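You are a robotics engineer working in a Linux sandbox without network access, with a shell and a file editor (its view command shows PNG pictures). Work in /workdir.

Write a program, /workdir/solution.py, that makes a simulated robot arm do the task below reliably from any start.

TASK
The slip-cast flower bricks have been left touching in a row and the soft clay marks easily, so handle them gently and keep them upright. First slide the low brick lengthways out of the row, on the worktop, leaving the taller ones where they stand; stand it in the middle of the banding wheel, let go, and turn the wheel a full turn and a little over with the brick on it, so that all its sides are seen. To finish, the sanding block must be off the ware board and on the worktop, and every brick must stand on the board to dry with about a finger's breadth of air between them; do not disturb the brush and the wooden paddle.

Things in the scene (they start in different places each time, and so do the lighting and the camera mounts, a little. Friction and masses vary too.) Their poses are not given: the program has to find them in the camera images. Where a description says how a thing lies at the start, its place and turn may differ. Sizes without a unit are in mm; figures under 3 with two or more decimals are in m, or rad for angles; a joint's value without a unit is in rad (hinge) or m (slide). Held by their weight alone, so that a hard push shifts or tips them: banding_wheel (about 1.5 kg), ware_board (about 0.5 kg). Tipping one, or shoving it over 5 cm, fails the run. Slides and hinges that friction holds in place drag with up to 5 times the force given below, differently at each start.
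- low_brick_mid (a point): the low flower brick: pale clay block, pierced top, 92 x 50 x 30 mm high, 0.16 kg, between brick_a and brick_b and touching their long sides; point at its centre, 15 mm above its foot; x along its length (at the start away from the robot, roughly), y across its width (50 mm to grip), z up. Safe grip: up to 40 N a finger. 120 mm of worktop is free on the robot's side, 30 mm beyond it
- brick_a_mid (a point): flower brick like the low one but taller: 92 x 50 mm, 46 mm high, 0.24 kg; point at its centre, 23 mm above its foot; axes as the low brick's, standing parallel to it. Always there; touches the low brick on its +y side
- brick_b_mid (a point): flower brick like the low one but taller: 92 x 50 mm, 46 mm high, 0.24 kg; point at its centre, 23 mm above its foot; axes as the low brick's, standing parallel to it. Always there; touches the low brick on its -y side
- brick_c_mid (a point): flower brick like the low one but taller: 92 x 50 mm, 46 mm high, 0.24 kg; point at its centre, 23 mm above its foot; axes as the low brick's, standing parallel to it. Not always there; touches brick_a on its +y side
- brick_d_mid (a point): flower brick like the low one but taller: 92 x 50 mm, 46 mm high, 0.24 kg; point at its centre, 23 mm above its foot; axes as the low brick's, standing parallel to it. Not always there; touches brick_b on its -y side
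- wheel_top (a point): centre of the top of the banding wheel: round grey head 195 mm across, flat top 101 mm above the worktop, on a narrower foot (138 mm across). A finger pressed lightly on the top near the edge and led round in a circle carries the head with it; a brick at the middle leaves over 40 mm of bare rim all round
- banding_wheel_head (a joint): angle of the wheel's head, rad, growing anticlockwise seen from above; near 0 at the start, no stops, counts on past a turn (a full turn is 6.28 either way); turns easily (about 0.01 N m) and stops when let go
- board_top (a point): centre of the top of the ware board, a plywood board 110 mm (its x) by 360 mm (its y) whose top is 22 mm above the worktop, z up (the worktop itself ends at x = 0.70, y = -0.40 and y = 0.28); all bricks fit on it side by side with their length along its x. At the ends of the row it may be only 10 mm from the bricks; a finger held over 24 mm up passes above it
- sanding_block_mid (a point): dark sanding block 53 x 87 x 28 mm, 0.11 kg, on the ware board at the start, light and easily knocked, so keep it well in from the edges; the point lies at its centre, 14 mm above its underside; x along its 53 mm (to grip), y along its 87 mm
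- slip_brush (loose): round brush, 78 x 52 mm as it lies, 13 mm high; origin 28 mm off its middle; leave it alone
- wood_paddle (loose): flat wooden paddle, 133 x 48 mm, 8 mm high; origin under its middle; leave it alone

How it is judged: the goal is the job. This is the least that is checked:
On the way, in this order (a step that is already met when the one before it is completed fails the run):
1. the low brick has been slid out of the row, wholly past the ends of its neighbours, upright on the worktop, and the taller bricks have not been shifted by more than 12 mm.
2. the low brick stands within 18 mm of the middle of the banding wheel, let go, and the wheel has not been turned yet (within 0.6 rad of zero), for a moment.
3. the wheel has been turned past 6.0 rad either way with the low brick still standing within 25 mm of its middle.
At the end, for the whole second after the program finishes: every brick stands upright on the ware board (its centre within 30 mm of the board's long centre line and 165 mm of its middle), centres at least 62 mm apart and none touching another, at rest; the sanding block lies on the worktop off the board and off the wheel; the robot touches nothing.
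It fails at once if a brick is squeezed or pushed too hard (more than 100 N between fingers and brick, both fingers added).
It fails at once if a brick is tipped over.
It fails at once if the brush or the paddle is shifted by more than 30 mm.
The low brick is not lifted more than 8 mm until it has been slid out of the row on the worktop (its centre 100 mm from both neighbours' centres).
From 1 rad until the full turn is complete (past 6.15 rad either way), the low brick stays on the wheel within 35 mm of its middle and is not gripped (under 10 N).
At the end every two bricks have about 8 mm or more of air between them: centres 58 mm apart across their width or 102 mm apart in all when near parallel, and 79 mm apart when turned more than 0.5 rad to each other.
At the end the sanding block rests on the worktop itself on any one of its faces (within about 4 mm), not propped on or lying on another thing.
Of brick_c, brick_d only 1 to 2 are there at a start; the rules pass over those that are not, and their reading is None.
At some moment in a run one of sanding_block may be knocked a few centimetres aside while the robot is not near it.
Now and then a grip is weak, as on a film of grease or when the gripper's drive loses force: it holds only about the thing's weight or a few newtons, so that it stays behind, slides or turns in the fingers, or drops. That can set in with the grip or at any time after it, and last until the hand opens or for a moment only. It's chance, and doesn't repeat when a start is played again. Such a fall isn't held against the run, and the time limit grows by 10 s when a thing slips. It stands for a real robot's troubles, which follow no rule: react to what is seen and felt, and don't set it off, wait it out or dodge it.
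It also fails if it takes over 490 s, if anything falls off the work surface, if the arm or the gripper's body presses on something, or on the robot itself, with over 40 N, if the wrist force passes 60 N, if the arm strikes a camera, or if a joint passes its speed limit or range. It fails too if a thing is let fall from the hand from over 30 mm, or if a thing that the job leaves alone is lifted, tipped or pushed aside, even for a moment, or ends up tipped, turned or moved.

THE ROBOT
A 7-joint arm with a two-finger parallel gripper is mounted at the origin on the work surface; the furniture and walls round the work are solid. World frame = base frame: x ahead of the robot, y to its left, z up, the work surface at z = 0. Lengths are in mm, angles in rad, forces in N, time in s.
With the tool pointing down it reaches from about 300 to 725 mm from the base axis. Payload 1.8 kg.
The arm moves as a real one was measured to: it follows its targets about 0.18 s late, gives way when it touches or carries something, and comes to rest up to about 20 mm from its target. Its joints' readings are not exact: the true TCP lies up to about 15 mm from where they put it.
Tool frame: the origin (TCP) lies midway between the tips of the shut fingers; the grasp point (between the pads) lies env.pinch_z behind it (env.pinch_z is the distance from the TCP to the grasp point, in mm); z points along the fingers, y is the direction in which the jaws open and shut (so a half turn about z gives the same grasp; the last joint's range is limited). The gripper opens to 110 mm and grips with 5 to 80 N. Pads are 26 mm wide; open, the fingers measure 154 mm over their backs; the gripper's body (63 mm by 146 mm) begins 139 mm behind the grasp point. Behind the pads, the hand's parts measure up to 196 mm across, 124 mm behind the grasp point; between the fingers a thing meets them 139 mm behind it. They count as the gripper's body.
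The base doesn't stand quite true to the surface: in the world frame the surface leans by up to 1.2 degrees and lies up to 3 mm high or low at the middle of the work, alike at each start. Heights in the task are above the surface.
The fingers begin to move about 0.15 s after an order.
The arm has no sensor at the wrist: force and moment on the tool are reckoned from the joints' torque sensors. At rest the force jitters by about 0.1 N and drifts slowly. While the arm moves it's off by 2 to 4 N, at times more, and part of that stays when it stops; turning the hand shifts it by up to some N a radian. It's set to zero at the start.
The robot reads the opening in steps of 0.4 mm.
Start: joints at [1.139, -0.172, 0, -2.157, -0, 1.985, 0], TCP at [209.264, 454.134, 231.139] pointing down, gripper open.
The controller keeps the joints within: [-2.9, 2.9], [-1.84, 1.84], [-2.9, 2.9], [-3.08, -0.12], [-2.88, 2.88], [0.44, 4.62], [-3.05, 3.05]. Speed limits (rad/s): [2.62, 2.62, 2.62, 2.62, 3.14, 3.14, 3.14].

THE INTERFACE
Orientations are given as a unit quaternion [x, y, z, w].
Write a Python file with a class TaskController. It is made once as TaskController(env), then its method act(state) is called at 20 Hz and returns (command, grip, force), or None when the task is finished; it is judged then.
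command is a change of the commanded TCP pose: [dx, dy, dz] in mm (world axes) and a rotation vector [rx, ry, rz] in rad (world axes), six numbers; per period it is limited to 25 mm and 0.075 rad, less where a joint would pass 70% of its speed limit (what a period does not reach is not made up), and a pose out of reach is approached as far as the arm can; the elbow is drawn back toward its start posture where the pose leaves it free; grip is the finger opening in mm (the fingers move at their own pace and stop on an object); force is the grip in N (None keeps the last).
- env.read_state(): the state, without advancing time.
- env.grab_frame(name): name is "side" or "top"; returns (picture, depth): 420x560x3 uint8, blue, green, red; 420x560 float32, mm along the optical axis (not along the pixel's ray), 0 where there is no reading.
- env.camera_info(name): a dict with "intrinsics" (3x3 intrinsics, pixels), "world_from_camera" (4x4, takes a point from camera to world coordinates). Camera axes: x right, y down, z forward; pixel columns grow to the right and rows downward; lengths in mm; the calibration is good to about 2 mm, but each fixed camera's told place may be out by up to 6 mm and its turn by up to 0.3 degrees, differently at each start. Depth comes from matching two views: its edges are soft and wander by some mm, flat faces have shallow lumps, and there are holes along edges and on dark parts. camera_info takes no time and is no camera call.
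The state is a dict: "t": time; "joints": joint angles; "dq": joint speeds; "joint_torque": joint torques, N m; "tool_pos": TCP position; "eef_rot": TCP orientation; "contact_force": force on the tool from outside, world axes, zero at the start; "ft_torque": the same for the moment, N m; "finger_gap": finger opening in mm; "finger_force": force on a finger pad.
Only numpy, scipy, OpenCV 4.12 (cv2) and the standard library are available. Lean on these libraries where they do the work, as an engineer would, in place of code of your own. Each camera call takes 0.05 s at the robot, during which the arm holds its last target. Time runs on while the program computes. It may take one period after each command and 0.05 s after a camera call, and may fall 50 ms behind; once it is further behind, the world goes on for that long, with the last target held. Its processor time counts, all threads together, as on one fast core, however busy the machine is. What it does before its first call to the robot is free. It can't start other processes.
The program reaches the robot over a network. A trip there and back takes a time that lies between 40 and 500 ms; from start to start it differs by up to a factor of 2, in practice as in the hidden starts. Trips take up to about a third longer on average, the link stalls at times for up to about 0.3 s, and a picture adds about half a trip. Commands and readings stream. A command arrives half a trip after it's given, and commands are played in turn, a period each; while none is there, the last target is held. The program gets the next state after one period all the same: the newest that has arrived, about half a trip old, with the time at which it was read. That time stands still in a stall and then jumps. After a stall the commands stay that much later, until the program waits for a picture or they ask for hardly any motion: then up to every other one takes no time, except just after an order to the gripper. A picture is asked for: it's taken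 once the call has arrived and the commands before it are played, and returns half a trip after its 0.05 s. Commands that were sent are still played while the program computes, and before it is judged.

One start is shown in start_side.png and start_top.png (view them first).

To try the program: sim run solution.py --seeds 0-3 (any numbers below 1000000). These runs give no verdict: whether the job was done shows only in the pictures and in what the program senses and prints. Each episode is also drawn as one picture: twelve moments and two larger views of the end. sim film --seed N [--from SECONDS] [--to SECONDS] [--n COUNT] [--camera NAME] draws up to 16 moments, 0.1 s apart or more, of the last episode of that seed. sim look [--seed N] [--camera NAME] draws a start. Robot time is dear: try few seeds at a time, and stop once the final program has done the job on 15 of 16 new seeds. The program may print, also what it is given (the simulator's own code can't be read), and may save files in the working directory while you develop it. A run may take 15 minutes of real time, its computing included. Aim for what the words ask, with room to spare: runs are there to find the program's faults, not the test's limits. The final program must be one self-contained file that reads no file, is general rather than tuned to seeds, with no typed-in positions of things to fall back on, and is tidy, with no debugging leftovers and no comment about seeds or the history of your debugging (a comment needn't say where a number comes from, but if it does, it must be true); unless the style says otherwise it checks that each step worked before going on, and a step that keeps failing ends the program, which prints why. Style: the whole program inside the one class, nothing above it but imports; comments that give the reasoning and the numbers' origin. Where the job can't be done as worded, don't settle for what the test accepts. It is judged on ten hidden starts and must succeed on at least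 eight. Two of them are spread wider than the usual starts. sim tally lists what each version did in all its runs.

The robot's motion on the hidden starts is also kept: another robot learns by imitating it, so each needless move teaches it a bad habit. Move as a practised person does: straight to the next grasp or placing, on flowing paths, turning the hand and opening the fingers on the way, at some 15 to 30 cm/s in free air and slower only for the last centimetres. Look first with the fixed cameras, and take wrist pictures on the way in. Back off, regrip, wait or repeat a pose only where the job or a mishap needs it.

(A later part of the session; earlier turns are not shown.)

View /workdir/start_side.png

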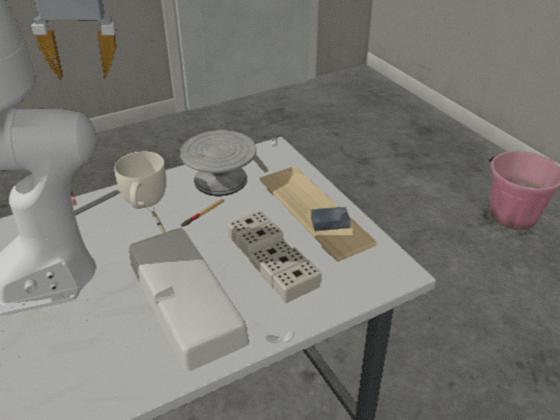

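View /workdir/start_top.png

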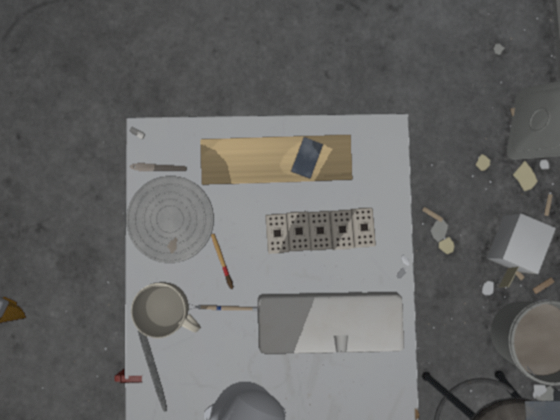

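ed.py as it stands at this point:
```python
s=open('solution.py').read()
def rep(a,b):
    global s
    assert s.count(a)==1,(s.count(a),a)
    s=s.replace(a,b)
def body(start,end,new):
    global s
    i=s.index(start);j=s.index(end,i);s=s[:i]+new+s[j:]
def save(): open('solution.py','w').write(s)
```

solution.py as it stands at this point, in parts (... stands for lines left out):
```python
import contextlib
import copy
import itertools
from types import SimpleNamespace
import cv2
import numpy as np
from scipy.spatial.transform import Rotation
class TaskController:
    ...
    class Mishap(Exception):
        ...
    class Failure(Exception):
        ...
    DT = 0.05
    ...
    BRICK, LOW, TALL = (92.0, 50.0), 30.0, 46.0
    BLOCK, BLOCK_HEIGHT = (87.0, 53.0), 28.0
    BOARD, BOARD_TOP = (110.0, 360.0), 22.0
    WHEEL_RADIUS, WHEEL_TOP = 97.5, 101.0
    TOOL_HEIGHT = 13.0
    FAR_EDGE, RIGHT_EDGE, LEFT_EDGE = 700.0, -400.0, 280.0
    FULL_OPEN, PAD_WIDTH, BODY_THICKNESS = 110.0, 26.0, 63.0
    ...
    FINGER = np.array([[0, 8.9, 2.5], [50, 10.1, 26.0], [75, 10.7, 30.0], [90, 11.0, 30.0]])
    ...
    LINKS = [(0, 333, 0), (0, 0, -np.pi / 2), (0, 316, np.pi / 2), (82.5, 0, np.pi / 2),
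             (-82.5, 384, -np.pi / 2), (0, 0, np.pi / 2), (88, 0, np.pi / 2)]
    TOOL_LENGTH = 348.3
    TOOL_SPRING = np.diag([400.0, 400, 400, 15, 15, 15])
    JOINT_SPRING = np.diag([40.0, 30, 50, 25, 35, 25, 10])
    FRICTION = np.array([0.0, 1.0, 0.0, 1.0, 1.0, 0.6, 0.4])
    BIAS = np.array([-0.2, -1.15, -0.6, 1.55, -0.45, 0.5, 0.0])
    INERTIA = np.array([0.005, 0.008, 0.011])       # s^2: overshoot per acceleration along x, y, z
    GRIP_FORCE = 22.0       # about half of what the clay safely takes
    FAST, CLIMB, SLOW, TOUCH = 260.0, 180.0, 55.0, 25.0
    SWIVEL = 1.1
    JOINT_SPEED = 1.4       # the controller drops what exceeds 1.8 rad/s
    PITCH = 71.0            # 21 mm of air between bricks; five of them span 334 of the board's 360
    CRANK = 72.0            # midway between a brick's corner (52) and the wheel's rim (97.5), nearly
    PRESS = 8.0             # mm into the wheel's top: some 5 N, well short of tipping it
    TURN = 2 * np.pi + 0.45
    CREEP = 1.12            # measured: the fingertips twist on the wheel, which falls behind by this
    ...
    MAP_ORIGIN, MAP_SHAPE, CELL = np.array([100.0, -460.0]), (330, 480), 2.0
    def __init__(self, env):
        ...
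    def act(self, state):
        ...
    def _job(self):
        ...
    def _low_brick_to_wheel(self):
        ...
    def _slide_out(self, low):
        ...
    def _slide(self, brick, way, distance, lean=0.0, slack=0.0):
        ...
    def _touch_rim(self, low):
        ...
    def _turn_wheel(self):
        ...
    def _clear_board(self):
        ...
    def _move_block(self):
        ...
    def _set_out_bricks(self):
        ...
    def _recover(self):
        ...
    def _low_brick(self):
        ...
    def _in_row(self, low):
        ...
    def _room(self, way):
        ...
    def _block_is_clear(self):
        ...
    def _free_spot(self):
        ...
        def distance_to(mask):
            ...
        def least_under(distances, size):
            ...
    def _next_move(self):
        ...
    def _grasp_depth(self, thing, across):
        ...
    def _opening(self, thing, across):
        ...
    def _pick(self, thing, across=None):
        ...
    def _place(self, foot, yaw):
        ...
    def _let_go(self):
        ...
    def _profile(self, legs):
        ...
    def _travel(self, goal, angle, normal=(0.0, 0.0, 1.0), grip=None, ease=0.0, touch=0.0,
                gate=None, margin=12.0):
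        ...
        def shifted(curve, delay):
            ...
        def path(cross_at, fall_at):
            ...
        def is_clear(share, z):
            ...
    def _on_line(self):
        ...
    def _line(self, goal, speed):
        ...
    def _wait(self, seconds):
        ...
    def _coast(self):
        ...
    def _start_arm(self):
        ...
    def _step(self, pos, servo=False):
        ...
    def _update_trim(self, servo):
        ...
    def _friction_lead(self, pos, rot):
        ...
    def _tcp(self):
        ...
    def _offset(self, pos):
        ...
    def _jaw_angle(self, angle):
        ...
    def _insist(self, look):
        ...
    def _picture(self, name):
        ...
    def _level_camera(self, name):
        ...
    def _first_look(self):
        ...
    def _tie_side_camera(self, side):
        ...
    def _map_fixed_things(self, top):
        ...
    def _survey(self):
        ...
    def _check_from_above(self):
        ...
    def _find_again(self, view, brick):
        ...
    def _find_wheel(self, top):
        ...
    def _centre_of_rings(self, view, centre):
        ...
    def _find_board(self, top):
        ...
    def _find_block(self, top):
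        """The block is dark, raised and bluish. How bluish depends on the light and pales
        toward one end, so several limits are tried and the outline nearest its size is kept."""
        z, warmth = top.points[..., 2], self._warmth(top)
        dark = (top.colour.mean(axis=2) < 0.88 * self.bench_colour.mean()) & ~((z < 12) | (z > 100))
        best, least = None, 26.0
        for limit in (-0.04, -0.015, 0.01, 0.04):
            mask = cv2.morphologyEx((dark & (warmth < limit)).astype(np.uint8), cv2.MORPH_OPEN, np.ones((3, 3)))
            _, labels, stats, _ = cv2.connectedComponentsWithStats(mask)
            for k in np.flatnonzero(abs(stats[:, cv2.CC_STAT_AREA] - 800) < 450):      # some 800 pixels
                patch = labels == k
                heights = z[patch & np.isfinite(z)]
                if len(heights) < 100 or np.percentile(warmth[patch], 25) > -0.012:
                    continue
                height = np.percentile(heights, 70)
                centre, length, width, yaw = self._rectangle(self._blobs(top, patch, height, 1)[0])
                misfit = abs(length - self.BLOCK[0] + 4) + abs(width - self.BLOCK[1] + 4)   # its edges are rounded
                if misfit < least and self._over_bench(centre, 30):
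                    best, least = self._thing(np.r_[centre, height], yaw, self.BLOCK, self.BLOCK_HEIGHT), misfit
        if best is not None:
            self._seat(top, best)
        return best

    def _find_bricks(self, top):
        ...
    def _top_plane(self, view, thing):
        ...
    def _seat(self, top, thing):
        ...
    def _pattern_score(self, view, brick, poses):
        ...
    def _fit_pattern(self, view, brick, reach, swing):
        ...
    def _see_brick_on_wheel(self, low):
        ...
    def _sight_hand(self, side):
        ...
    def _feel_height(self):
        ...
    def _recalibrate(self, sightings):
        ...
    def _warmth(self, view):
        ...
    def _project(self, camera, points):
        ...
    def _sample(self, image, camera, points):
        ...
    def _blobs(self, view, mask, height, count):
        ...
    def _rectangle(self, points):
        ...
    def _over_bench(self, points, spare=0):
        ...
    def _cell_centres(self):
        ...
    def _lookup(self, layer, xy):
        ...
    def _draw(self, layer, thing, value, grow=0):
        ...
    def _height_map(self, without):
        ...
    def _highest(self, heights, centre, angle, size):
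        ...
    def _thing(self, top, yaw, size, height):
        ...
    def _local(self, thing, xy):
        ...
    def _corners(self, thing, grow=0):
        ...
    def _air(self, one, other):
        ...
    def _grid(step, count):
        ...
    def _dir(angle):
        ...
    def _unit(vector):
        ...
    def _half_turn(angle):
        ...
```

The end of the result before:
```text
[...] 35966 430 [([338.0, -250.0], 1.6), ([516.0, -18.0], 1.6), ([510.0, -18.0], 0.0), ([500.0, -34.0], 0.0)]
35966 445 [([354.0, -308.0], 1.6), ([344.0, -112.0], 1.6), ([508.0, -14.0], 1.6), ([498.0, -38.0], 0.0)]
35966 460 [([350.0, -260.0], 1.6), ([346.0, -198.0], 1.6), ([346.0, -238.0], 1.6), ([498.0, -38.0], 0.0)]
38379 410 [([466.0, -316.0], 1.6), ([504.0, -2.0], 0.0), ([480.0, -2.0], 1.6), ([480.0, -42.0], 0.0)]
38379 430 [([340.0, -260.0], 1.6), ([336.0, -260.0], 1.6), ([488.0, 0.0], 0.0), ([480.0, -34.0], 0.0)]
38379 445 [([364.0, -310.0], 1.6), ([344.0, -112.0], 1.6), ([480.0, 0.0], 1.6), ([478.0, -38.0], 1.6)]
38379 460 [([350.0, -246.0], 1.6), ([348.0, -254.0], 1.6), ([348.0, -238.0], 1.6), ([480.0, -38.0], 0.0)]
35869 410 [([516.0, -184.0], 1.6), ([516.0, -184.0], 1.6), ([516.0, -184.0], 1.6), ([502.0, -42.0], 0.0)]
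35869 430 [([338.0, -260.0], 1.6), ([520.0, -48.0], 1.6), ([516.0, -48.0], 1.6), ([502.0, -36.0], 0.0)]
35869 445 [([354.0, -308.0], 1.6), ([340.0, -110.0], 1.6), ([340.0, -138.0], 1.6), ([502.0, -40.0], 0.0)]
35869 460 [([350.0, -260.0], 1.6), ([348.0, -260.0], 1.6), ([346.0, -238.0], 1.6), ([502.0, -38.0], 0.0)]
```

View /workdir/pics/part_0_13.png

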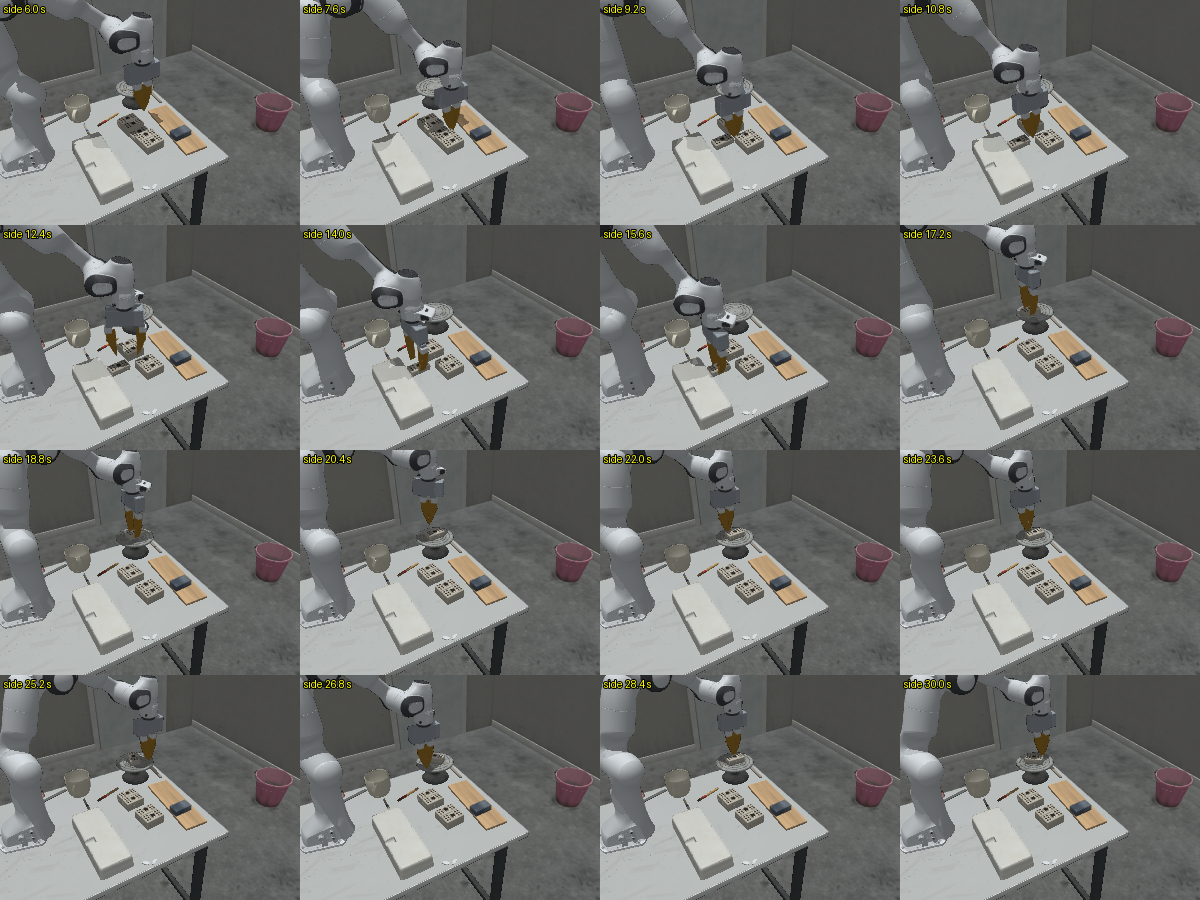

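```bash
cd /workdir; sed -n 1,480p solution.py; awk 'length>120{print FILENAME": "FNR": "length}' solution.py; wc -l solution.py
```

```text
import contextlib
import copy
import itertools
from types import SimpleNamespace

import cv2
import numpy as np
from scipy.spatial.transform import Rotation


class TaskController:
    """Slides the low brick out, shows it on the wheel, then sets all bricks out to dry.

    Planning is done in the "bench" frame: the top camera's world frame, levelled so that
    the worktop is z = 0. The side camera is tied to it by the bricks that both cameras
    see, and the arm by the fingers that the side camera sees. The job is one generator
    that yields a command each period; a Mishap breaks off a step, which is then taken up
    again from a fresh picture. Units are mm, rad, N and s.
    """

    class Mishap(Exception):
        """A step went wrong but can be tried again."""

    class Failure(Exception):
        """The job cannot go on."""

    DT = 0.05

    # Sizes from the task description.
    BRICK, LOW, TALL = (92.0, 50.0), 30.0, 46.0
    BLOCK, BLOCK_HEIGHT = (87.0, 53.0), 28.0
    BOARD, BOARD_TOP = (110.0, 360.0), 22.0
    WHEEL_RADIUS, WHEEL_TOP = 97.5, 101.0
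    TOOL_HEIGHT = 13.0
    FAR_EDGE, RIGHT_EDGE, LEFT_EDGE = 700.0, -400.0, 280.0
    FULL_OPEN, PAD_WIDTH, BODY_THICKNESS = 110.0, 26.0, 63.0

    # A finger's outline, fitted to side pictures: height above the tip, half width, thickness.
    FINGER = np.array([[0, 8.9, 2.5], [50, 10.1, 26.0], [75, 10.7, 30.0], [90, 11.0, 30.0]])

    # The arm's links (modified Denavit-Hartenberg a, d, alpha of a Franka, which give back
    # the reported TCP) and a spring-and-friction model of its tracking error. The springs
    # are assumed; the friction and bias torques (N m) and the inertia are rounded from fits
    # to logged moves (the two upright joints showed no friction).
    LINKS = [(0, 333, 0), (0, 0, -np.pi / 2), (0, 316, np.pi / 2), (82.5, 0, np.pi / 2),
             (-82.5, 384, -np.pi / 2), (0, 0, np.pi / 2), (88, 0, np.pi / 2)]
    TOOL_LENGTH = 348.3
    TOOL_SPRING = np.diag([400.0, 400, 400, 15, 15, 15])
    JOINT_SPRING = np.diag([40.0, 30, 50, 25, 35, 25, 10])
    FRICTION = np.array([0.0, 1.0, 0.0, 1.0, 1.0, 0.6, 0.4])
    BIAS = np.array([-0.2, -1.15, -0.6, 1.55, -0.45, 0.5, 0.0])
    INERTIA = np.array([0.005, 0.008, 0.011])       # s^2: overshoot per acceleration along x, y, z

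    GRIP_FORCE = 22.0       # about half of what the clay safely takes
    FAST, CLIMB, SLOW, TOUCH = 260.0, 180.0, 55.0, 25.0
    SWIVEL = 1.1
    JOINT_SPEED = 1.4       # the controller drops what exceeds 1.8 rad/s
    PITCH = 71.0            # 21 mm of air between bricks; five of them span 334 of the board's 360
    CRANK = 72.0            # midway between a brick's corner (52) and the wheel's rim (97.5), nearly
    PRESS = 8.0             # mm into the wheel's top: some 5 N, well short of tipping it
    TURN = 2 * np.pi + 0.45
    CREEP = 1.12            # measured: the fingertips twist on the wheel, which falls behind by this

    # The height map covers the reachable worktop in square cells.
    MAP_ORIGIN, MAP_SHAPE, CELL = np.array([100.0, -460.0]), (330, 480), 2.0

    def __init__(self, env):
        self.env = env
        self.job = self._job()
        self.grip = self.FULL_OPEN
        self.held = None
        self.on_rim = False
        self.turned = 0.0
        self.sightings = []
        self.history = []

        # A brick's pierced top as measured in top pictures: a 17 mm square in the middle
        # and two rows of three holes at each end, blurred about as the cameras blur it.
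        x, y = np.meshgrid(np.arange(-42.5, 43, 2.5), np.arange(-20, 21, 2.5), indexing="ij")
        dark = np.clip((10.5 - np.maximum(abs(x), abs(y))) / 4, 0, 1)
        for hx, hy in itertools.product((-35, -22, 22, 35), (-13, 0, 13)):
            dark += 0.85 * np.exp(-((x - hx) ** 2 + (y - hy) ** 2) / (2 * 2.8 ** 2))
        pattern = (dark.mean() - dark).ravel()
        self.pattern = (pattern / np.linalg.norm(pattern)).astype(np.float32)
        self.pattern_xy = np.c_[x.ravel(), y.ravel()].astype(np.float32)

    def act(self, state):
        self.state = state
        try:
            return next(self.job, None)
        except self.Failure as why:
            print(f"Stopped at {self.state['t']:.0f} s: {why}")
            return None

    # ------------------------------------------------------------------ the job

    def _job(self):
        self._insist(self._first_look)
        self._start_arm()
        for step, tries in ((self._low_brick_to_wheel, 5), (self._turn_wheel, 3),
                            (self._clear_board, 5), (self._set_out_bricks, 8)):
            for tries_left in reversed(range(tries)):
                try:
                    yield from step()
                    break
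                except self.Mishap as why:
                    print(f"{self.state['t']:.0f} s: {why}")
                    yield from self._recover()
                    if not tries_left:
                        raise self.Failure(f"the step failed {tries} times, at last because {why}")
        print(f"Done at {self.state['t']:.0f} s: wheel turned {self.turned:.2f} rad, "
              f"{len(self.bricks)} bricks on the board")

    def _low_brick_to_wheel(self):
        low = self._low_brick()
        if not self.sightings:
            # One picture of the hand on the way in tells where the fingers truly are.
            way = self._unit(self.pos[:2] - low.top[:2])
            yield from self._travel(low.top + np.r_[45 * way, 95], self._jaw_angle(low.yaw))
            yield from self._wait(0.2)
            if not self._sight_hand(self._picture("side")):
                raise self.Mishap("the fingers are not seen in the side picture")
        if np.linalg.norm(low.top - np.r_[self.wheel, self.WHEEL_TOP + self.LOW]) > 10:
            yield from self._slide_out(low) if self._in_row(low) else self._pick(low)
            yield from self._place(np.r_[self.wheel, self.WHEEL_TOP], low.yaw)
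        yield from self._touch_rim(low)
        off_centre = self._see_brick_on_wheel(low)
        if off_centre > 14:
            raise self.Mishap(f"the low brick is {off_centre:.0f} mm off the wheel's middle")

    def _slide_out(self, low):
        """Slide the low brick clear of its neighbours; ends with the brick in the hand."""
        length = self.BRICK[0]
        way = -self._dir(self.row.yaw)      # toward the robot, unless only the other way has room
        if self._room(way) < min(length + 2, self._room(-way)):
            way = -way
        room = self._room(way)
        if room < length:
            raise self.Failure("there is no room to slide the low brick out")
        # Drawn by its ends, the brick needs room for the leading finger too, which is 26 mm
        # thick at the height of the things about. The trailing finger pushes, so a weak grip
        # cannot leave the brick behind.
        if room - 28 >= length + 7:
            yield from self._pick(low, across=False)
            left = min(length + 12, room - 28) - (low.top - self.row.top)[:2] @ way
            if not (yield from self._slide(low, way, left, lean=5.0)):
                raise self.Mishap("the low brick would not slide far enough")
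            return
        # Short of room, push it out from behind with shut fingers, then take it by its sides.
        # Their sloping backs meet its top edge 11 mm from the TCP; they come down 9 mm off that.
        behind = np.r_[low.top[:2] - (length / 2 + 11 + 9) * way, 10.0]
        yield from self._travel(behind, self._jaw_angle(self.row.yaw), grip=0.0, ease=55.0, gate=self.TALL)
        left = np.clip(room, length + 5, length + 12) - (low.top - self.row.top)[:2] @ way
        yield from self._slide(low, way, left, slack=9.0)
        yield from self._line(self.pos + np.r_[-6 * way, 12], self.CLIMB)       # ease off the clay
        if not self._find_again(self._picture("side"), low) or self._in_row(low):
            raise self.Mishap("the low brick has not come all the way out")
        yield from self._pick(low, across=True)

    def _slide(self, brick, way, distance, lean=0.0, slack=0.0):
        """Move a brick along the worktop; tells whether it got there.

        The hand aims `lean` mm low, to keep a held brick down, and has `slack` mm to go
        before it meets a loose one.
        """
        begin, home = self.pos, brick.top[:2] - slack * way
        start = self._tcp() if self.held else begin
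        run = self._profile([(distance + slack, 85.0)])
        self.trim[:] = 0        # what stuck joints had soaked up would shove the neighbours
        for n in range(len(run) + self.lag + 10):
            yield from self._step(begin + np.r_[run[min(n, len(run) - 1)] * way, -min(lean, 0.7 * n)], servo=True)
            gone = (self._tcp() - start)[:2] @ way
            brick.top[:2] = home + max(gone, slack) * way
            if n >= len(run) and gone > run[-1] - 3.5:
                return True
        return False

    def _touch_rim(self, low):
        """Put the shut fingertips on the wheel, off the brick's long side.

        The fingers go round with the brick, so they keep that wide berth all the way. The
        side away from the side camera leaves the brick in view.
        """
        side = self._dir(low.yaw + np.pi / 2)
        side *= np.sign(side @ (self.wheel - self.cameras["side"].pose[:2, 3]))
        spot = np.r_[self.wheel + self.CRANK * side, self.WHEEL_TOP - self.PRESS]
        yield from self._travel(spot, self._jaw_angle(low.yaw), grip=0.0, ease=30.0, touch=self.PRESS + 6)
        yield from self._wait(0.2)
        self.on_rim = True

    def _turn_wheel(self):
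        """Lead the wheel round clockwise, and read from the brick how far it went."""
        low = self._low_brick()
        for _ in range(4):
            if not self.on_rim:
                yield from self._touch_rim(low)
            turn, yaw = self.TURN - self.turned, low.yaw
            start = np.arctan2(*(self.pos[:2] - self.wheel)[::-1])
            for s in self._profile([(turn * self.CREEP * self.CRANK, 110.0)]):
                # Keeping the target a set depth under the felt surface keeps the force even.
                z = self.pos[2] + 0.06 * (self._tcp()[2] - self.PRESS - self.pos[2])
                xy = self.wheel + self.CRANK * self._dir(start - s / self.CRANK)
                self.trim *= 0.85
                yield from self._step(np.r_[xy, max(z, self.WHEEL_TOP - 20)])
            yield from self._wait(0.2)
            off_centre = self._see_brick_on_wheel(low)
            if off_centre > 25:
                raise self.Failure(f"the low brick has moved {off_centre:.0f} mm off the wheel's middle")
            # The brick looks the same after half a turn; the wheel can fall well behind but
            # cannot run ahead of the fingers, which settles the ambiguity.
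            self.turned += turn - ((low.yaw - (yaw - turn) + 1.0) % np.pi - 1.0)
            if self.turned > 2 * np.pi + 0.1:
                self._feel_height()
                self._check_from_above()        # the block may have been knocked meanwhile
                return
        raise self.Failure(f"the wheel slips under the finger and has turned only {self.turned:.1f} rad")

    def _clear_board(self):
        if self._block_is_clear():
            return
        yield from self._move_block()
        self._check_from_above()
        if not self._block_is_clear():
            raise self.Mishap("the sanding block is not lying clear on the worktop")

    def _move_block(self):
        xy, yaw = self._free_spot()
        yield from self._pick(self.block)
        yield from self._place(np.r_[xy, 0.0], yaw)

    def _set_out_bricks(self):
        if not self._block_is_clear():
            yield from self._move_block()
        for _ in self.bricks:
            move = self._next_move()
            if move is None:
                break
            brick, slot = move
            yield from self._pick(brick)
            yield from self._place(np.r_[slot, self.BOARD_TOP], self.board.yaw)
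        # Over the wheel the arm is near at hand and out of the top camera's way.
        yield from self._travel(np.r_[self.wheel, self.WHEEL_TOP + 70], self.angle)
        if not self._check_from_above() or self._next_move() is not None or not self._block_is_clear():
            raise self.Mishap("not everything is where it should be")

    def _recover(self):
        """Put down what is still in the hand and find out how things stand."""
        thing, self.held, self.on_rim = self.held, None, False
        self.watchful = False
        yield from self._coast()
        if np.linalg.norm(self._tcp() - self.pos) > 8:      # stop pushing on whatever was met
            self.trim[:] = 0
            yield from self._line(self._tcp(), self.SLOW)
        if thing is not None and self.state["finger_gap"] > thing.size[self.hold.across] - 10:
            self.held, foot = thing, thing.top - [0, 0, thing.height]
            if np.linalg.norm((self._tcp() - foot)[:2]) < 40 and self._tcp()[2] < foot[2] + self.hold.hang + 15:
                yield from self._line(np.r_[self.pos[:2], foot[2] + self.hold.hang - 2], self.TOUCH)
                yield from self._let_go()
            else:
                yield from self._place(foot, thing.yaw)
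        elif thing is not None and thing is not self.block:
            # A brick that only stayed behind can be taken again from here.
            if self._find_again(self._picture("side"), thing):
                yield from self._line(np.r_[self.pos[:2], max(self.pos[2], thing.top[2] + 25)], self.CLIMB)
                self.watchful = True
                return
        yield from self._travel(self.aside, self._jaw_angle(0.0), grip=self.FULL_OPEN, margin=40.0)
        self.watchful = True
        self._insist(self._survey)

    # ------------------------------------------------------------------ deciding where things go

    def _low_brick(self):
        return min(self.bricks, key=lambda b: b.height)

    def _in_row(self, low):
        """Is the low brick not yet wholly past the ends of its neighbours?"""
        along, aside = self._local(self.row, low.top[:2])
        return abs(along) < self.BRICK[0] and abs(aside) < 25

    def _room(self, way):
        """Free worktop ahead of the low brick's end, from its place in the row."""
        ahead = np.arange(12.0, 170.0, self.CELL)
        lane = (self.row.top[:2] + (self.BRICK[0] / 2 + ahead)[:, None, None] * way
                + np.arange(-24, 25, 4)[:, None] * np.array([-way[1], way[0]]))
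        heights = np.percentile(self._lookup(self.fixed, lane), 60, axis=1)
        if heights.max() < 16:
            return ahead[-1]
        # Depth edges are soft: take the edge where the reading is half way up, less 4 mm for
        # a foot that is wider than the top.
        first = np.argmax(heights >= 16)
        return ahead[np.argmax(heights >= max(16, heights[first:first + 10].max() / 2))] - 4

    def _block_is_clear(self):
        block = self.block
        flat = abs(block.top[2] - self.BLOCK_HEIGHT) < 7 and block.normal[2] > 0.99
        near = [self.board] + self.bricks
        return flat and all(self._air(block, other) > 12 for other in near)

    def _free_spot(self):
        """A place for the block: close by, with room for the fingers, and far enough from the
        edges and the loose tools that a knock does no harm."""
        def distance_to(mask):
            return cv2.distanceTransform((~mask).astype(np.uint8), cv2.DIST_L2, 5) * self.CELL

        def least_under(distances, size):
            return cv2.erode(distances, np.ones([int(s / self.CELL) + 1 for s in size]))

        xy = self._cell_centres()
        heights, beyond = self._height_map(self.block), ~self._over_bench(xy)
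        for_fingers = distance_to((heights > 0) | beyond)
        for brick in self.bricks:       # the fingers will later need the worktop at the bricks' ends
            self._draw(heights, brick, brick.top[2], grow=np.array([20, 0]))
        for_block = distance_to(heights > 0)
        safety, radius = distance_to(beyond | (heights == self.TOOL_HEIGHT)), np.linalg.norm(xy, axis=-1)
        merit = 0.5 * np.minimum(safety, 140) - 0.04 * np.linalg.norm(xy - self.block.top[:2], axis=-1)
        merit[(safety < 70) | (radius < 325) | (radius > 680)] = -np.inf
        body, with_fingers = np.array(self.BLOCK), np.add(self.BLOCK, (0, 44))
        choices = []
        for yaw, order in ((0.0, [0, 1]), (np.pi / 2, [1, 0])):
            spare = np.minimum(least_under(for_block, body[order]), least_under(for_fingers, with_fingers[order]) + 4)
            score = np.where(spare > 5, merit + 1.5 * np.minimum(spare, 30), -np.inf)
            choices.append((score.max(), xy[np.unravel_index(score.argmax(), score.shape)], yaw))
        score, spot, yaw = max(choices, key=lambda choice: choice[0])
        if np.isinf(score):
            raise self.Failure("there is no free worktop for the sanding block")
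        return spot, yaw

    def _next_move(self):
        """The next (brick, place on the board), or None when all bricks stand well."""
        count = len(self.bricks)
        slots = [self.board.top[:2] + (k - (count - 1) / 2) * self.PITCH * self._dir(self.board.yaw + np.pi / 2)
                 for k in range(count)]
        standing = {}
        for brick in self.bricks:
            errors = [self._local(self.board, brick.top[:2]) - self._local(self.board, s) for s in slots]
            k = int(np.argmin([abs(e[1]) for e in errors]))
            if (abs(errors[k][0]) < 20 and abs(errors[k][1]) < 12 and brick.normal[2] > 0.99
                    and abs(self._half_turn(brick.yaw - self.board.yaw)) < 0.2):
                standing[k] = (brick, abs(errors[k][1]))
        for k in range(count - 1):
            if k in standing and k + 1 in standing and self._air(standing[k][0], standing[k + 1][0]) < 13:
                del standing[max((k, k + 1), key=lambda j: standing[j][1])]
        waiting = [b for b in self.bricks if all(b is not s[0] for s in standing.values())]
        if not waiting:
            return None
        # Strays on the board go first, as they block places; then the row from its right end,
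        # so that the hand works toward the wheel and the low brick comes last.
        strays = [b for b in waiting if self._air(b, self.board) <= 0]
        free = [slots[k] for k in range(count) if k not in standing]
        if strays:
            brick = max(strays, key=lambda b: b.top[2] - b.height)
            free.sort(key=lambda s: np.linalg.norm(s - brick.top[:2]))
        else:
            brick = min(waiting, key=lambda b: (b.top[2] > self.WHEEL_TOP, b.top[1]))
        for slot in free:
            there = self._thing(np.r_[slot, 0], self.board.yaw, self.BRICK, brick.height)
            if all(self._air(there, b) > 5 for b in self.bricks if b is not brick):
                return brick, slot
        raise self.Failure("no place on the board is free for the next brick")

    # ------------------------------------------------------------------ picking and placing

    def _grasp_depth(self, thing, across):
        """How far below the thing's top the fingertips can go, 6 mm clear of what is there."""
        angle = thing.yaw + across * np.pi / 2
        opening = self._opening(thing, across)
        heights = self._height_map(thing)
        lean = -thing.normal[:2] @ self._dir(angle) / thing.normal[2]
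        depth = min(30.0, thing.height - 6)
        for sign in (-1, 1):
            out = sign * (opening / 2 + 5)
            floor = self._highest(heights, thing.top[:2] + out * self._dir(angle), angle, (20, self.PAD_WIDTH + 6))
            depth = min(depth, thing.top[2] + lean * out - floor - 6)
        return depth

    def _opening(self, thing, across):
        return min(self.FULL_OPEN, thing.size[across] + 36)

    def _pick(self, thing, across=None):
        """Grip a thing from above, `across` it or by its ends.

        Left to choose, a brick is taken by its ends, which leaves its sides free for close
        setting, and the block across, unless something is in the fingers' way.
        """
        if across is None:
            across = thing is self.block
            if self._grasp_depth(thing, across) < min(12, self._grasp_depth(thing, not across)):
                across = not across
        depth = max(10.0, self._grasp_depth(thing, across))
        angle = self._jaw_angle(thing.yaw + across * np.pi / 2)
        goal = thing.top - depth * thing.normal
        yield from self._travel(goal, angle, thing.normal, grip=self._opening(thing, across),
                                ease=depth + 30, gate=thing.top[2] + 5)
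        for _ in range(self.lag + 20):
            if self._tcp()[2] < max(goal[2] + 4, thing.top[2] - 10):     # both tips are past the top
                break
            yield from self._step(self.pos, servo=True)
        else:
            raise self.Mishap("a finger came down on something")
        # Shut in steps, so that the pads meet the clay softly, and past the thing, to squeeze.
        while self.grip > thing.size[across] - 4:
            self.grip -= 6
            yield from self._wait(self.DT)
        self.grip -= 20
        yield from self._wait(0.25)
        # Shutting centres the thing between the jaws; along the pads it stays where it was.
        tcp, pads = self._tcp(), self._dir(angle + np.pi / 2)
        aside = (thing.top[:2] - tcp[:2]) @ pads
        thing.top[:2] = tcp[:2] + aside * pads
        self.hold = SimpleNamespace(across=across, aside=aside,
                                    hang=thing.height - (thing.top[2] - tcp[2]) / thing.normal[2],
                                    since=len(self.history))
        self.held = thing

    def _place(self, foot, yaw):
        """Set the held thing down with its foot at `foot`, and let go."""
        thing, hold = self.held, self.hold
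        angle = self._jaw_angle(yaw + hold.across * np.pi / 2)
        goal = foot + np.r_[-hold.aside * self._dir(angle + np.pi / 2), hold.hang]
        yield from self._travel(goal - [0, 0, 5], angle, ease=36.0, touch=14.0, gate=goal[2] + 4)
        yield from self._wait(0.1)
        for _ in range(self.lag):
            if self._tcp()[2] < goal[2] + 10:
                break
            yield from self._step(self.pos)
        # It may have slid down in the fingers and touch early, but by no more than they overlap it.
        if self.watchful and self._tcp()[2] > goal[2] + thing.height - hold.hang:
            raise self.Mishap("the thing in the hand came down on something")
        thing.top, thing.yaw, thing.normal = foot + [0, 0, thing.height], yaw, np.array([0, 0, 1.0])
        yield from self._let_go()

    def _let_go(self):
        width = self.held.size[self.hold.across]
        self.grip = width + 18
        self.held = None
        yield from self._wait(0.2)

    # ------------------------------------------------------------------ paths

    def _profile(self, legs):
        """Distance covered per period over (length, speed) legs, with soft ramps of half a second."""
        ends = np.cumsum([0.0] + [length / speed for length, speed in legs])
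        lengths = np.cumsum([0.0] + [length for length, _ in legs])
        steps = np.diff(np.interp(np.arange(0, ends[-1] + 2 * self.DT, self.DT), ends, lengths))
        window = np.hanning(14)[1:-1]
        return np.cumsum(np.convolve(steps, window / window.sum()))

    def _travel(self, goal, angle, normal=(0.0, 0.0, 1.0), grip=None, ease=0.0, touch=0.0,
                gate=None, margin=12.0):
        """Go to a pose in one arc: up, across and down overlap as far as the things below allow.

        The last `ease` mm go slowly, and the last `touch` mm of those slower still. At height
        `gate` the hand waits if it is off line. `grip` is ordered once the fingers are clear.
        """
        start, angle0, normal0 = self.pos, self.angle, self.normal
        span = max(np.linalg.norm((goal - start)[:2]), abs(angle - angle0) * 70, 1.0)
        duration = max(np.linalg.norm((goal - start)[:2]) / self.FAST, abs(angle - angle0) / self.SWIVEL, 0.1)

        # The least height of the TCP at each share of the way.
        heights = self._height_map(self.held)
        if self.held is None:
            size, hang = (max(self.grip, grip or 0.0) + 50, self.PAD_WIDTH + 20), 0.0
        else:
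            size = np.array(self.held.size)[::-1 if self.hold.across else 1] + [30, 16]
            hang = self.hold.hang + 4       # in case it has slid down a little
        shares = np.linspace(0, 1, int(span / 8) + 2)
        floor = hang + margin + np.array([
            self._highest(heights, (start + s * (goal - start))[:2], angle0 + s * (angle - angle0), size)
            for s in shares])
        summit = max(floor.max() + 18, start[2], goal[2] + ease)

        ease = min(ease, summit - goal[2])
        drop = summit - goal[2] - ease
        rise = self._profile([(summit - start[2], self.CLIMB)])
        cross = self._profile([(1.0, 1 / duration)])
        fall = self._profile([(drop, np.clip(drop / duration, 110, self.CLIMB)),
                              (ease - touch, self.SLOW), (touch, self.TOUCH)])
        ticks = np.arange(len(rise) + len(cross) + len(fall) + 30)

solution.py: 523: 121
solution.py: 734: 126
solution.py: 789: 126
solution.py: 910: 140
solution.py: 920: 123
solution.py: 923: 125
solution.py: 1025: 121
1057 solution.py
```

```bash
cd /workdir; python3 - <<'E'
from ed import *
rep('''        if self.watchful and self._tcp()[2] > goal[2] + thing.height - hold.hang:''','''        if self.watchful and self._tcp()[2] > goal[2] + max(thing.height - hold.hang, 12):''')
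rep('''        yield from self._line(self.pos + np.r_[-6 * way, 12], self.CLIMB)       # ease off the clay
''','''        self.trim[:] = 0
        yield from self._line(self.pos + np.r_[-6 * way, 12], self.CLIMB)       # ease off the clay
''')
rep("        self.grip -= 20\n","        self.grip = max(self.grip - 20, 0.0)\n")
rep("abs(block.top[2] - self.BLOCK_HEIGHT) < 7","abs(block.top[2] - block.height) < 7")
rep("abs(stats[:, cv2.CC_STAT_AREA] - 800) < 450):      # some 800 pixels","abs(stats[:, cv2.CC_STAT_AREA] - 750) < 480):      # flat, it covers some 750 pixels")
body("                misfit = abs(length","        if best is not None:",'''                # After a fall it may stand on its long side. Its rounded edges look 4 mm short.
                for across, up in ((self.BLOCK[1], self.BLOCK_HEIGHT), (self.BLOCK_HEIGHT, self.BLOCK[1])):
                    misfit = abs(length - self.BLOCK[0] + 4) + abs(width - across + 4)
                    if misfit < least and height > up - 7 and self._over_bench(centre, 30):
                        best, least = self._thing(np.r_[centre, height], yaw, (self.BLOCK[0], across), up), misfit
''')
rep("for k in np.flatnonzero(abs(stats[:, cv2.CC_STAT_AREA] - 750) < 480):      # flat, it covers some 750 pixels","areas = stats[:, cv2.CC_STAT_AREA]\n            for k in np.flatnonzero((areas > 270) & (areas < 1250)):    # lying flat it covers some 750 pixels")
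rep('''    FAST, CLIMB, SLOW, TOUCH = 260.0, 180.0, 55.0, 25.0
    SWIVEL = 1.1
''','''    FAST, CLIMB = 260.0, 180.0      # across and up or down in free air: about 30 cm/s together
    SLOW, TOUCH = 55.0, 25.0        # for the last centimetres, and for meeting a surface
    SWIVEL = 1.1            # rad/s, below the 1.5 that the commands allow
''')
rep("    TURN = 2 * np.pi + 0.45\n","    TURN = 2 * np.pi + 0.45         # a full turn and a little over\n")
rep("# measured: the fingertips twist on the wheel, which falls behind by this","# the fingertips twist on the wheel, which was measured to lag 7 to 14 %")
rep("# midway between a brick's corner (52) and the wheel's rim (97.5), nearly","# about midway between a brick's corner (52) and the wheel's rim (97.5)")
rep("        if off_centre > 14:\n","        if off_centre > 14:     # 18 is allowed, and this view is good to some 4 mm\n")
rep('''        self.sightings = []
        self.history = []
''','''        self.sightings = []     # (place, true minus reported TCP) from pictures of the hand
        self.history = []       # (planned TCP, feedback trim) of every period, in the robot's frame
''')
save()
E
sed -n 484,1070p solution.py | awk 'length>120{print "LONG>>"}1' | sed -n '1,140p;400,480p'; awk 'length>120{print FNR": "$0}' solution.py
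```

```text
            return np.interp(ticks - delay, np.arange(len(curve)), curve, left=0.0)

        def path(cross_at, fall_at):
            return shifted(cross, cross_at), start[2] + shifted(rise, 0) - shifted(fall, fall_at)

        def is_clear(share, z):
            under_way = (share * span > 2) & ((1 - share) * span > 2)
            return np.all(z[under_way] >= np.interp(share[under_way], shares, floor))

        cross_at = next(k for k in ticks if is_clear(*path(k, len(ticks))))
        clear_at = int(np.argmax(start[2] + rise >= floor[0]))
        earliest = max(0, cross_at + len(cross) - len(fall), len(rise) - 8 if rise[-1] > 1 else 0)
        if ease:
            # Be over the goal soon enough for the late readings to show it before the gate.
            passing = np.argmax(summit - fall < (goal[2] + touch if gate is None else gate))
            earliest = max(earliest, cross_at + len(cross) + min(self.lag, 16) - 7 - passing)
        fall_at = next(k for k in ticks[earliest:] if is_clear(*path(cross_at, k)))
        shares_run, heights_run = path(cross_at, fall_at)

        # The path is played at a rate that eases off, so that holding back causes no jolt.
        clock, rate, patience = 0.0, 1.0, 60
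        while clock < max(len(rise), cross_at + len(cross), fall_at + len(fall)) - 2:
            clock += rate
            share, z = np.interp(clock, ticks, shares_run), np.interp(clock, ticks, heights_run)
            if grip is not None and clock >= clear_at + 2:
                self.grip = grip
            self.angle = angle0 + share * (angle - angle0)
            self.normal = self._unit(normal0 + share * (np.asarray(normal) - normal0))
            yield from self._step(np.r_[(start + share * (goal - start))[:2], z], servo=True)
            wanted = min(1.0, rate * self.JOINT_SPEED / (self.joint_speed + 1e-6))
            if gate is not None and share > 0.99 and clock > fall_at and z < gate + 5:
                if self._on_line() or not patience:
                    gate = None
                else:
                    wanted, patience = 0.0, patience - 1
            rate += 0.4 * (wanted - rate)

    def _on_line(self):
        """Is the hand near enough to its line? A finger has 9 mm to spare round a brick."""
        # Count on half of the correction that is on its way; friction may swallow the rest.
        error = self.error - 0.5 * (self.trim - self.history[-self.lag][1])
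LONG>>
        return np.linalg.norm(error[:2]) < (6 if self.held else 5) or self.error[2] < -8      # or it is touching already

    def _line(self, goal, speed):
        start, length = self.pos, max(np.linalg.norm(goal - self.pos), 1e-6)
        for s in self._profile([(length, speed)]):
            yield from self._step(start + s / length * (goal - start))

    def _wait(self, seconds):
        for _ in range(int(np.ceil(seconds / self.DT))):
            yield from self._step(self.pos)

    def _coast(self):
        """Come softly to rest from whatever move was broken off, and let the readings catch up."""
        velocity = self.history[-1][0] - self.history[-2][0]
        for share in (0.7, 0.4, 0.15):
            yield from self._step(self.pos + share * velocity)
        yield from self._wait((self.lag + 4) * self.DT)

    # ------------------------------------------------------------------ the arm

    def _start_arm(self):
        state = self.state
        self.sent_pos, self.sent_rot = state["tool_pos"].copy(), Rotation.from_quat(state["eef_rot"])
        self.pos, self.normal = self._tcp(), self.level[:3, :3] @ [0, 0, 1.0]
        self.angle = np.arctan2(*self.sent_rot.apply([0, 1, 0])[1::-1])
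        # Half way round from the wheel to the start pose the arm hides nothing from above.
        self.aside = np.r_[450 * self._unit(self._unit(self.pos[:2]) + self._unit(self.wheel)), 220]
        self.joints, self.heading = state["joints"].copy(), np.zeros(7)
        self.lead, self.trim, self.error = np.zeros(6), np.zeros(3), np.zeros(3)
        self.history = [(self.sent_pos, np.zeros(3))] * 40
        self.delay, self.lag = 12.0, 12     # periods from a command to its reading; learnt on the move
        self.watchful, self.pushing = True, 0

    def _step(self, pos, servo=False):
        """One period: aim at `pos`, with feedback on x and y if `servo`, and keep watch."""
        self.pos = np.array(pos, float)
        want = np.linalg.solve(self.level, np.r_[self.pos - self._offset(self.pos), 1])[:3]
        jaw = np.r_[self._dir(self.angle), 0]
        jaw = self._unit(jaw - self.normal * (jaw @ self.normal))
        rot = Rotation.from_matrix(self.level[:3, :3].T @ np.c_[np.cross(self.normal, jaw), jaw, -self.normal])

        self._update_trim(servo)
        lead = self._friction_lead(want, rot)
        acceleration = (want - 2 * self.history[-1][0] + self.history[-2][0]) / self.DT ** 2
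        lead[:3] += self.INERTIA * np.clip(acceleration, -900, 900)
        self.lead += 0.6 * (lead - self.lead)
        self.history.append((want, self.trim.copy()))
        move = want + self.lead[:3] + self.trim - self.sent_pos
        turn = (Rotation.from_rotvec(self.lead[3:]) * rot * self.sent_rot.inv()).as_rotvec()
        move *= min(1, 22 / max(np.linalg.norm(move), 1e-9))
        turn *= min(1, 0.07 / max(np.linalg.norm(turn), 1e-9))
        self.sent_pos, self.sent_rot = self.sent_pos + move, Rotation.from_rotvec(turn) * self.sent_rot
        yield np.r_[move, turn], self.grip, self.GRIP_FORCE

        self.pushing = self.pushing + 1 if np.linalg.norm(self.state["contact_force"]) > 18 else 0
        if self.watchful and self.pushing > 2:
            raise self.Mishap("the hand has run into something")
        if self.watchful and self.held is not None and len(self.history) > self.hold.since + self.lag:
            if self.state["finger_gap"] < self.held.size[self.hold.across] - 10:
                raise self.Mishap("the thing has slipped out of the fingers")

    def _update_trim(self, servo):
        """Feedback across the link's delay: compare the reading with the plan it answers."""
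        tcp = self.state["tool_pos"]
        recent = np.array([h[0] for h in self.history[:-31:-1]])
        speeds = np.linalg.norm(np.diff(recent, axis=0), axis=1) / self.DT
        nearest = min(int(np.linalg.norm(recent - tcp, axis=1).argmin()), 28)
        if speeds[nearest] > 130:
            self.delay += 0.25 * (nearest + 1 - self.delay)
            self.lag = int(np.clip(round(self.delay), 3, 26))
        planned, trim_then = self.history[-self.lag]
        self.error = planned - tcp
        if speeds[:self.lag + 2].max() > 130:
            self.trim *= 0.85       # what friction did on the last move says nothing of this one
        elif servo:
            # Corrections that are still on their way are not made twice.
            self.trim[:2] = np.clip(self.trim + 0.2 * (self.error - (self.trim - trim_then)), -15, 15)[:2]

    def _friction_lead(self, pos, rot):
        """How far the target must lead the pose to overcome the joints' friction and sag."""
        frame, origins, axes = np.eye(4), [], []
        for (a, d, alpha), q in zip(self.LINKS, self.joints):
            ca, sa, c, s = np.cos(alpha), np.sin(alpha), np.cos(q), np.sin(q)
            frame = frame @ [[c, -s, 0, a], [s * ca, c * ca, -sa, -d * sa], [s * sa, c * sa, ca, d * ca], [0, 0, 0, 1]]
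            origins.append(frame[:3, 3])
            axes.append(frame[:3, 2])
        tcp = frame[:3, 3] + self.TOOL_LENGTH * frame[:3, 2]
        jacobian = np.vstack([np.cross(axes, tcp - origins).T / 1000, np.transpose(axes)])
        inverse = np.linalg.pinv(jacobian)
        turn = (rot * Rotation.from_matrix(frame[:3, :3]).inv()).as_rotvec()
        change = inverse @ np.r_[(pos - tcp) / 1000, turn]
        elbow = (np.eye(7) - inverse @ jacobian) @ (self.state["joints"] - self.joints)
        self.joints += change + 0.05 * elbow
        self.joint_speed = abs(change).max() / self.DT
        self.heading = np.clip(self.heading + change / 0.004, -1, 1)    # which way each joint last moved
        spring = jacobian.T @ self.TOOL_SPRING @ jacobian + self.JOINT_SPRING
        weight = 2.0 * (self.held is not None)      # N, about a brick's
        lead = jacobian @ np.linalg.solve(spring, self.FRICTION * self.heading + self.BIAS + weight * jacobian[2])
        centres = np.c_[poses[:, :2], np.full(len(poses), brick.top[2])].astype(np.float32)
        tones = self._sample(view.tone, view.camera, centres[:, None] + self.pattern_xy @ axes)
        tones -= tones.mean(axis=1, keepdims=True)
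        return tones @ self.pattern / (np.linalg.norm(tones, axis=1) + 1e-6)

    def _fit_pattern(self, view, brick, reach, swing):
        """Move a brick's pose to the best match within `reach` mm and `swing` rad; gives the score."""
        shifts = np.linspace(-reach, reach, 2 * int(np.ceil(reach / 3)) + 1)
        turns = np.linspace(-swing, swing, 2 * int(np.ceil(swing / 0.12)) + 1)
        trials = np.array(list(itertools.product(shifts, shifts, turns)))
        near = np.array(list(itertools.product((-1, 0, 1), repeat=3))) * [1.5, 1.5, 0.05]
        pose = np.r_[brick.top[:2], brick.yaw]
        for offsets in (trials, near, near / 2, near / 4, near / 8):
            score = self._pattern_score(view, brick, pose + offsets)
            pose = pose + offsets[score.argmax()]
        brick.top[:2], brick.yaw = pose[:2], self._half_turn(pose[2])
        return score.max()

    def _see_brick_on_wheel(self, low):
        """From the side, with the hand on the rim: update the brick's pose; gives its distance from the middle."""
        side = self._picture("side")
        self._sight_hand(side)
        if self._fit_pattern(side, low, 15.0, np.pi / 2) < 0.4:
            raise self.Mishap("the low brick is not seen on the wheel")
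        return np.linalg.norm(low.top[:2] - self.wheel)

    def _sight_hand(self, side):
        """Measure where the hand truly is: across the view from the orange fingers' outline,
        along it from the depth of the gripper's flat body (the fingers are too thin for depth)."""
        camera, tcp = side.camera, self._tcp()
        axes = self.level[:3, :3] @ Rotation.from_quat(self.state["eef_rot"]).as_matrix()
        half, search, zoom = 55, 16, 4
        corner = np.round(self._project(camera, tcp + [0, 0, 45])).astype(int) - half
        outline = np.zeros((2 * half * zoom, 2 * half * zoom), np.uint8)
        root = outline.copy()
LONG>>
        for sign, (layer, rows) in itertools.product((-1, 1), ((outline, self.FINGER), (root, self.FINGER[-1:] + [[0, 0, 0], [40, 6, 6]]))):
            corners = [[a * width, sign * (self.state["finger_gap"] / 2 + b * thick), -height]
                       for height, width, thick in rows for a in (-1, 1) for b in (0, 1)]
            pixels = (self._project(camera, tcp + corners @ axes.T) - corner + 0.5) * zoom - 0.5
            cv2.fillConvexPoly(layer, cv2.convexHull(np.round(pixels).astype(np.int32)), 1)
        # Orange counts for a pose inside the outline, and against it in a band just outside.
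        band = cv2.dilate(outline, np.ones((25, 25)))
        weights = (2.0 * outline - band) * (1 - cv2.dilate(root, np.ones((17, 17))))
        weights = cv2.resize(weights.astype(np.float32), (2 * half, 2 * half), interpolation=cv2.INTER_AREA)
        blue, _, red = cv2.split(cv2.GaussianBlur(side.colour, (0, 0), 0.6))
LONG>>
        window = cv2.getRectSubPix((red - blue) / (red + blue + 1), (2 * (half + search),) * 2, tuple(corner + half - 0.5))
        # Haze can pale the orange, so it is judged against the strongest here: the fingers' own.
        window = np.clip((window / float(np.percentile(window, 98.5)) - 0.5) / 0.3, 0, 1)
LONG>>
        match = cv2.resize(cv2.matchTemplate(window, weights, cv2.TM_CCORR), None, fx=8, fy=8, interpolation=cv2.INTER_CUBIC)
        _, best, _, peak = cv2.minMaxLoc(match)
        if best < 0.5 * weights.clip(0).sum():
            return False
        pixels = (np.array(peak) + 0.5) / 8 - 0.5 - search
        ray = tcp + [0, 0, 45] - camera.pose[:3, 3]
        offset = camera.pose[:3, :2] @ pixels * (ray @ camera.pose[:3, 2]) / camera.lens[0, 0]

        ray = self._unit(ray)
        facing = ray @ axes[:, 0]
        face = -np.sign(facing) * self.BODY_THICKNESS / 2
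        along = 0.0
        if abs(facing) > 0.45:
            x, y, z = ((side.points[np.isfinite(side.points[..., 2])] - tcp - offset) @ axes).T
            for _ in range(2):      # the second round picks the patch with the first one's shift
                dx, dy, dz = along * ray @ axes
                patch = (abs(y - dy) < 50) & (abs(z - dz + 195) < 22) & (abs(x - dx - face) < 28)
                if patch.sum() < 100:
                    return False
                along = (np.median(x[patch]) - face) / facing
        elif not self.sightings:
            return False
        self._recalibrate(self.sightings + [(tcp, self._offset(tcp) + offset + along * ray)])
        return True

    def _feel_height(self):
        """With the fingertips on the wheel their height is known, and better than depth gives
        it; slide all sightings most of the way to it along their lines of sight."""
        rise = 0.8 * np.clip(self.WHEEL_TOP - self._tcp()[2], -6, 6)
        eye = self.cameras["side"].pose[:3, 3]
525:         return np.linalg.norm(error[:2]) < (6 if self.held else 5) or self.error[2] < -8      # or it is touching already
736:         heights = np.maximum(heights, np.float32(self.TOOL_HEIGHT) * cv2.medianBlur((abs(warmth) > 0.06).astype(np.uint8), 3))
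791:         wood = (warmth > 0.62 * np.percentile(warmth[(off_level < 5) & self._over_bench(top.points)], 70)) & ~(off_level > 16)
915:         for sign, (layer, rows) in itertools.product((-1, 1), ((outline, self.FINGER), (root, self.FINGER[-1:] + [[0, 0, 0], [40, 6, 6]]))):
925:         window = cv2.getRectSubPix((red - blue) / (red + blue + 1), (2 * (half + search),) * 2, tuple(corner + half - 0.5))
928:         match = cv2.resize(cv2.matchTemplate(window, weights, cv2.TM_CCORR), None, fx=8, fy=8, interpolation=cv2.INTER_CUBIC)
1030:         return SimpleNamespace(top=np.array(top, float), yaw=yaw, size=size, height=height, normal=np.array([0, 0, 1.0]))
```

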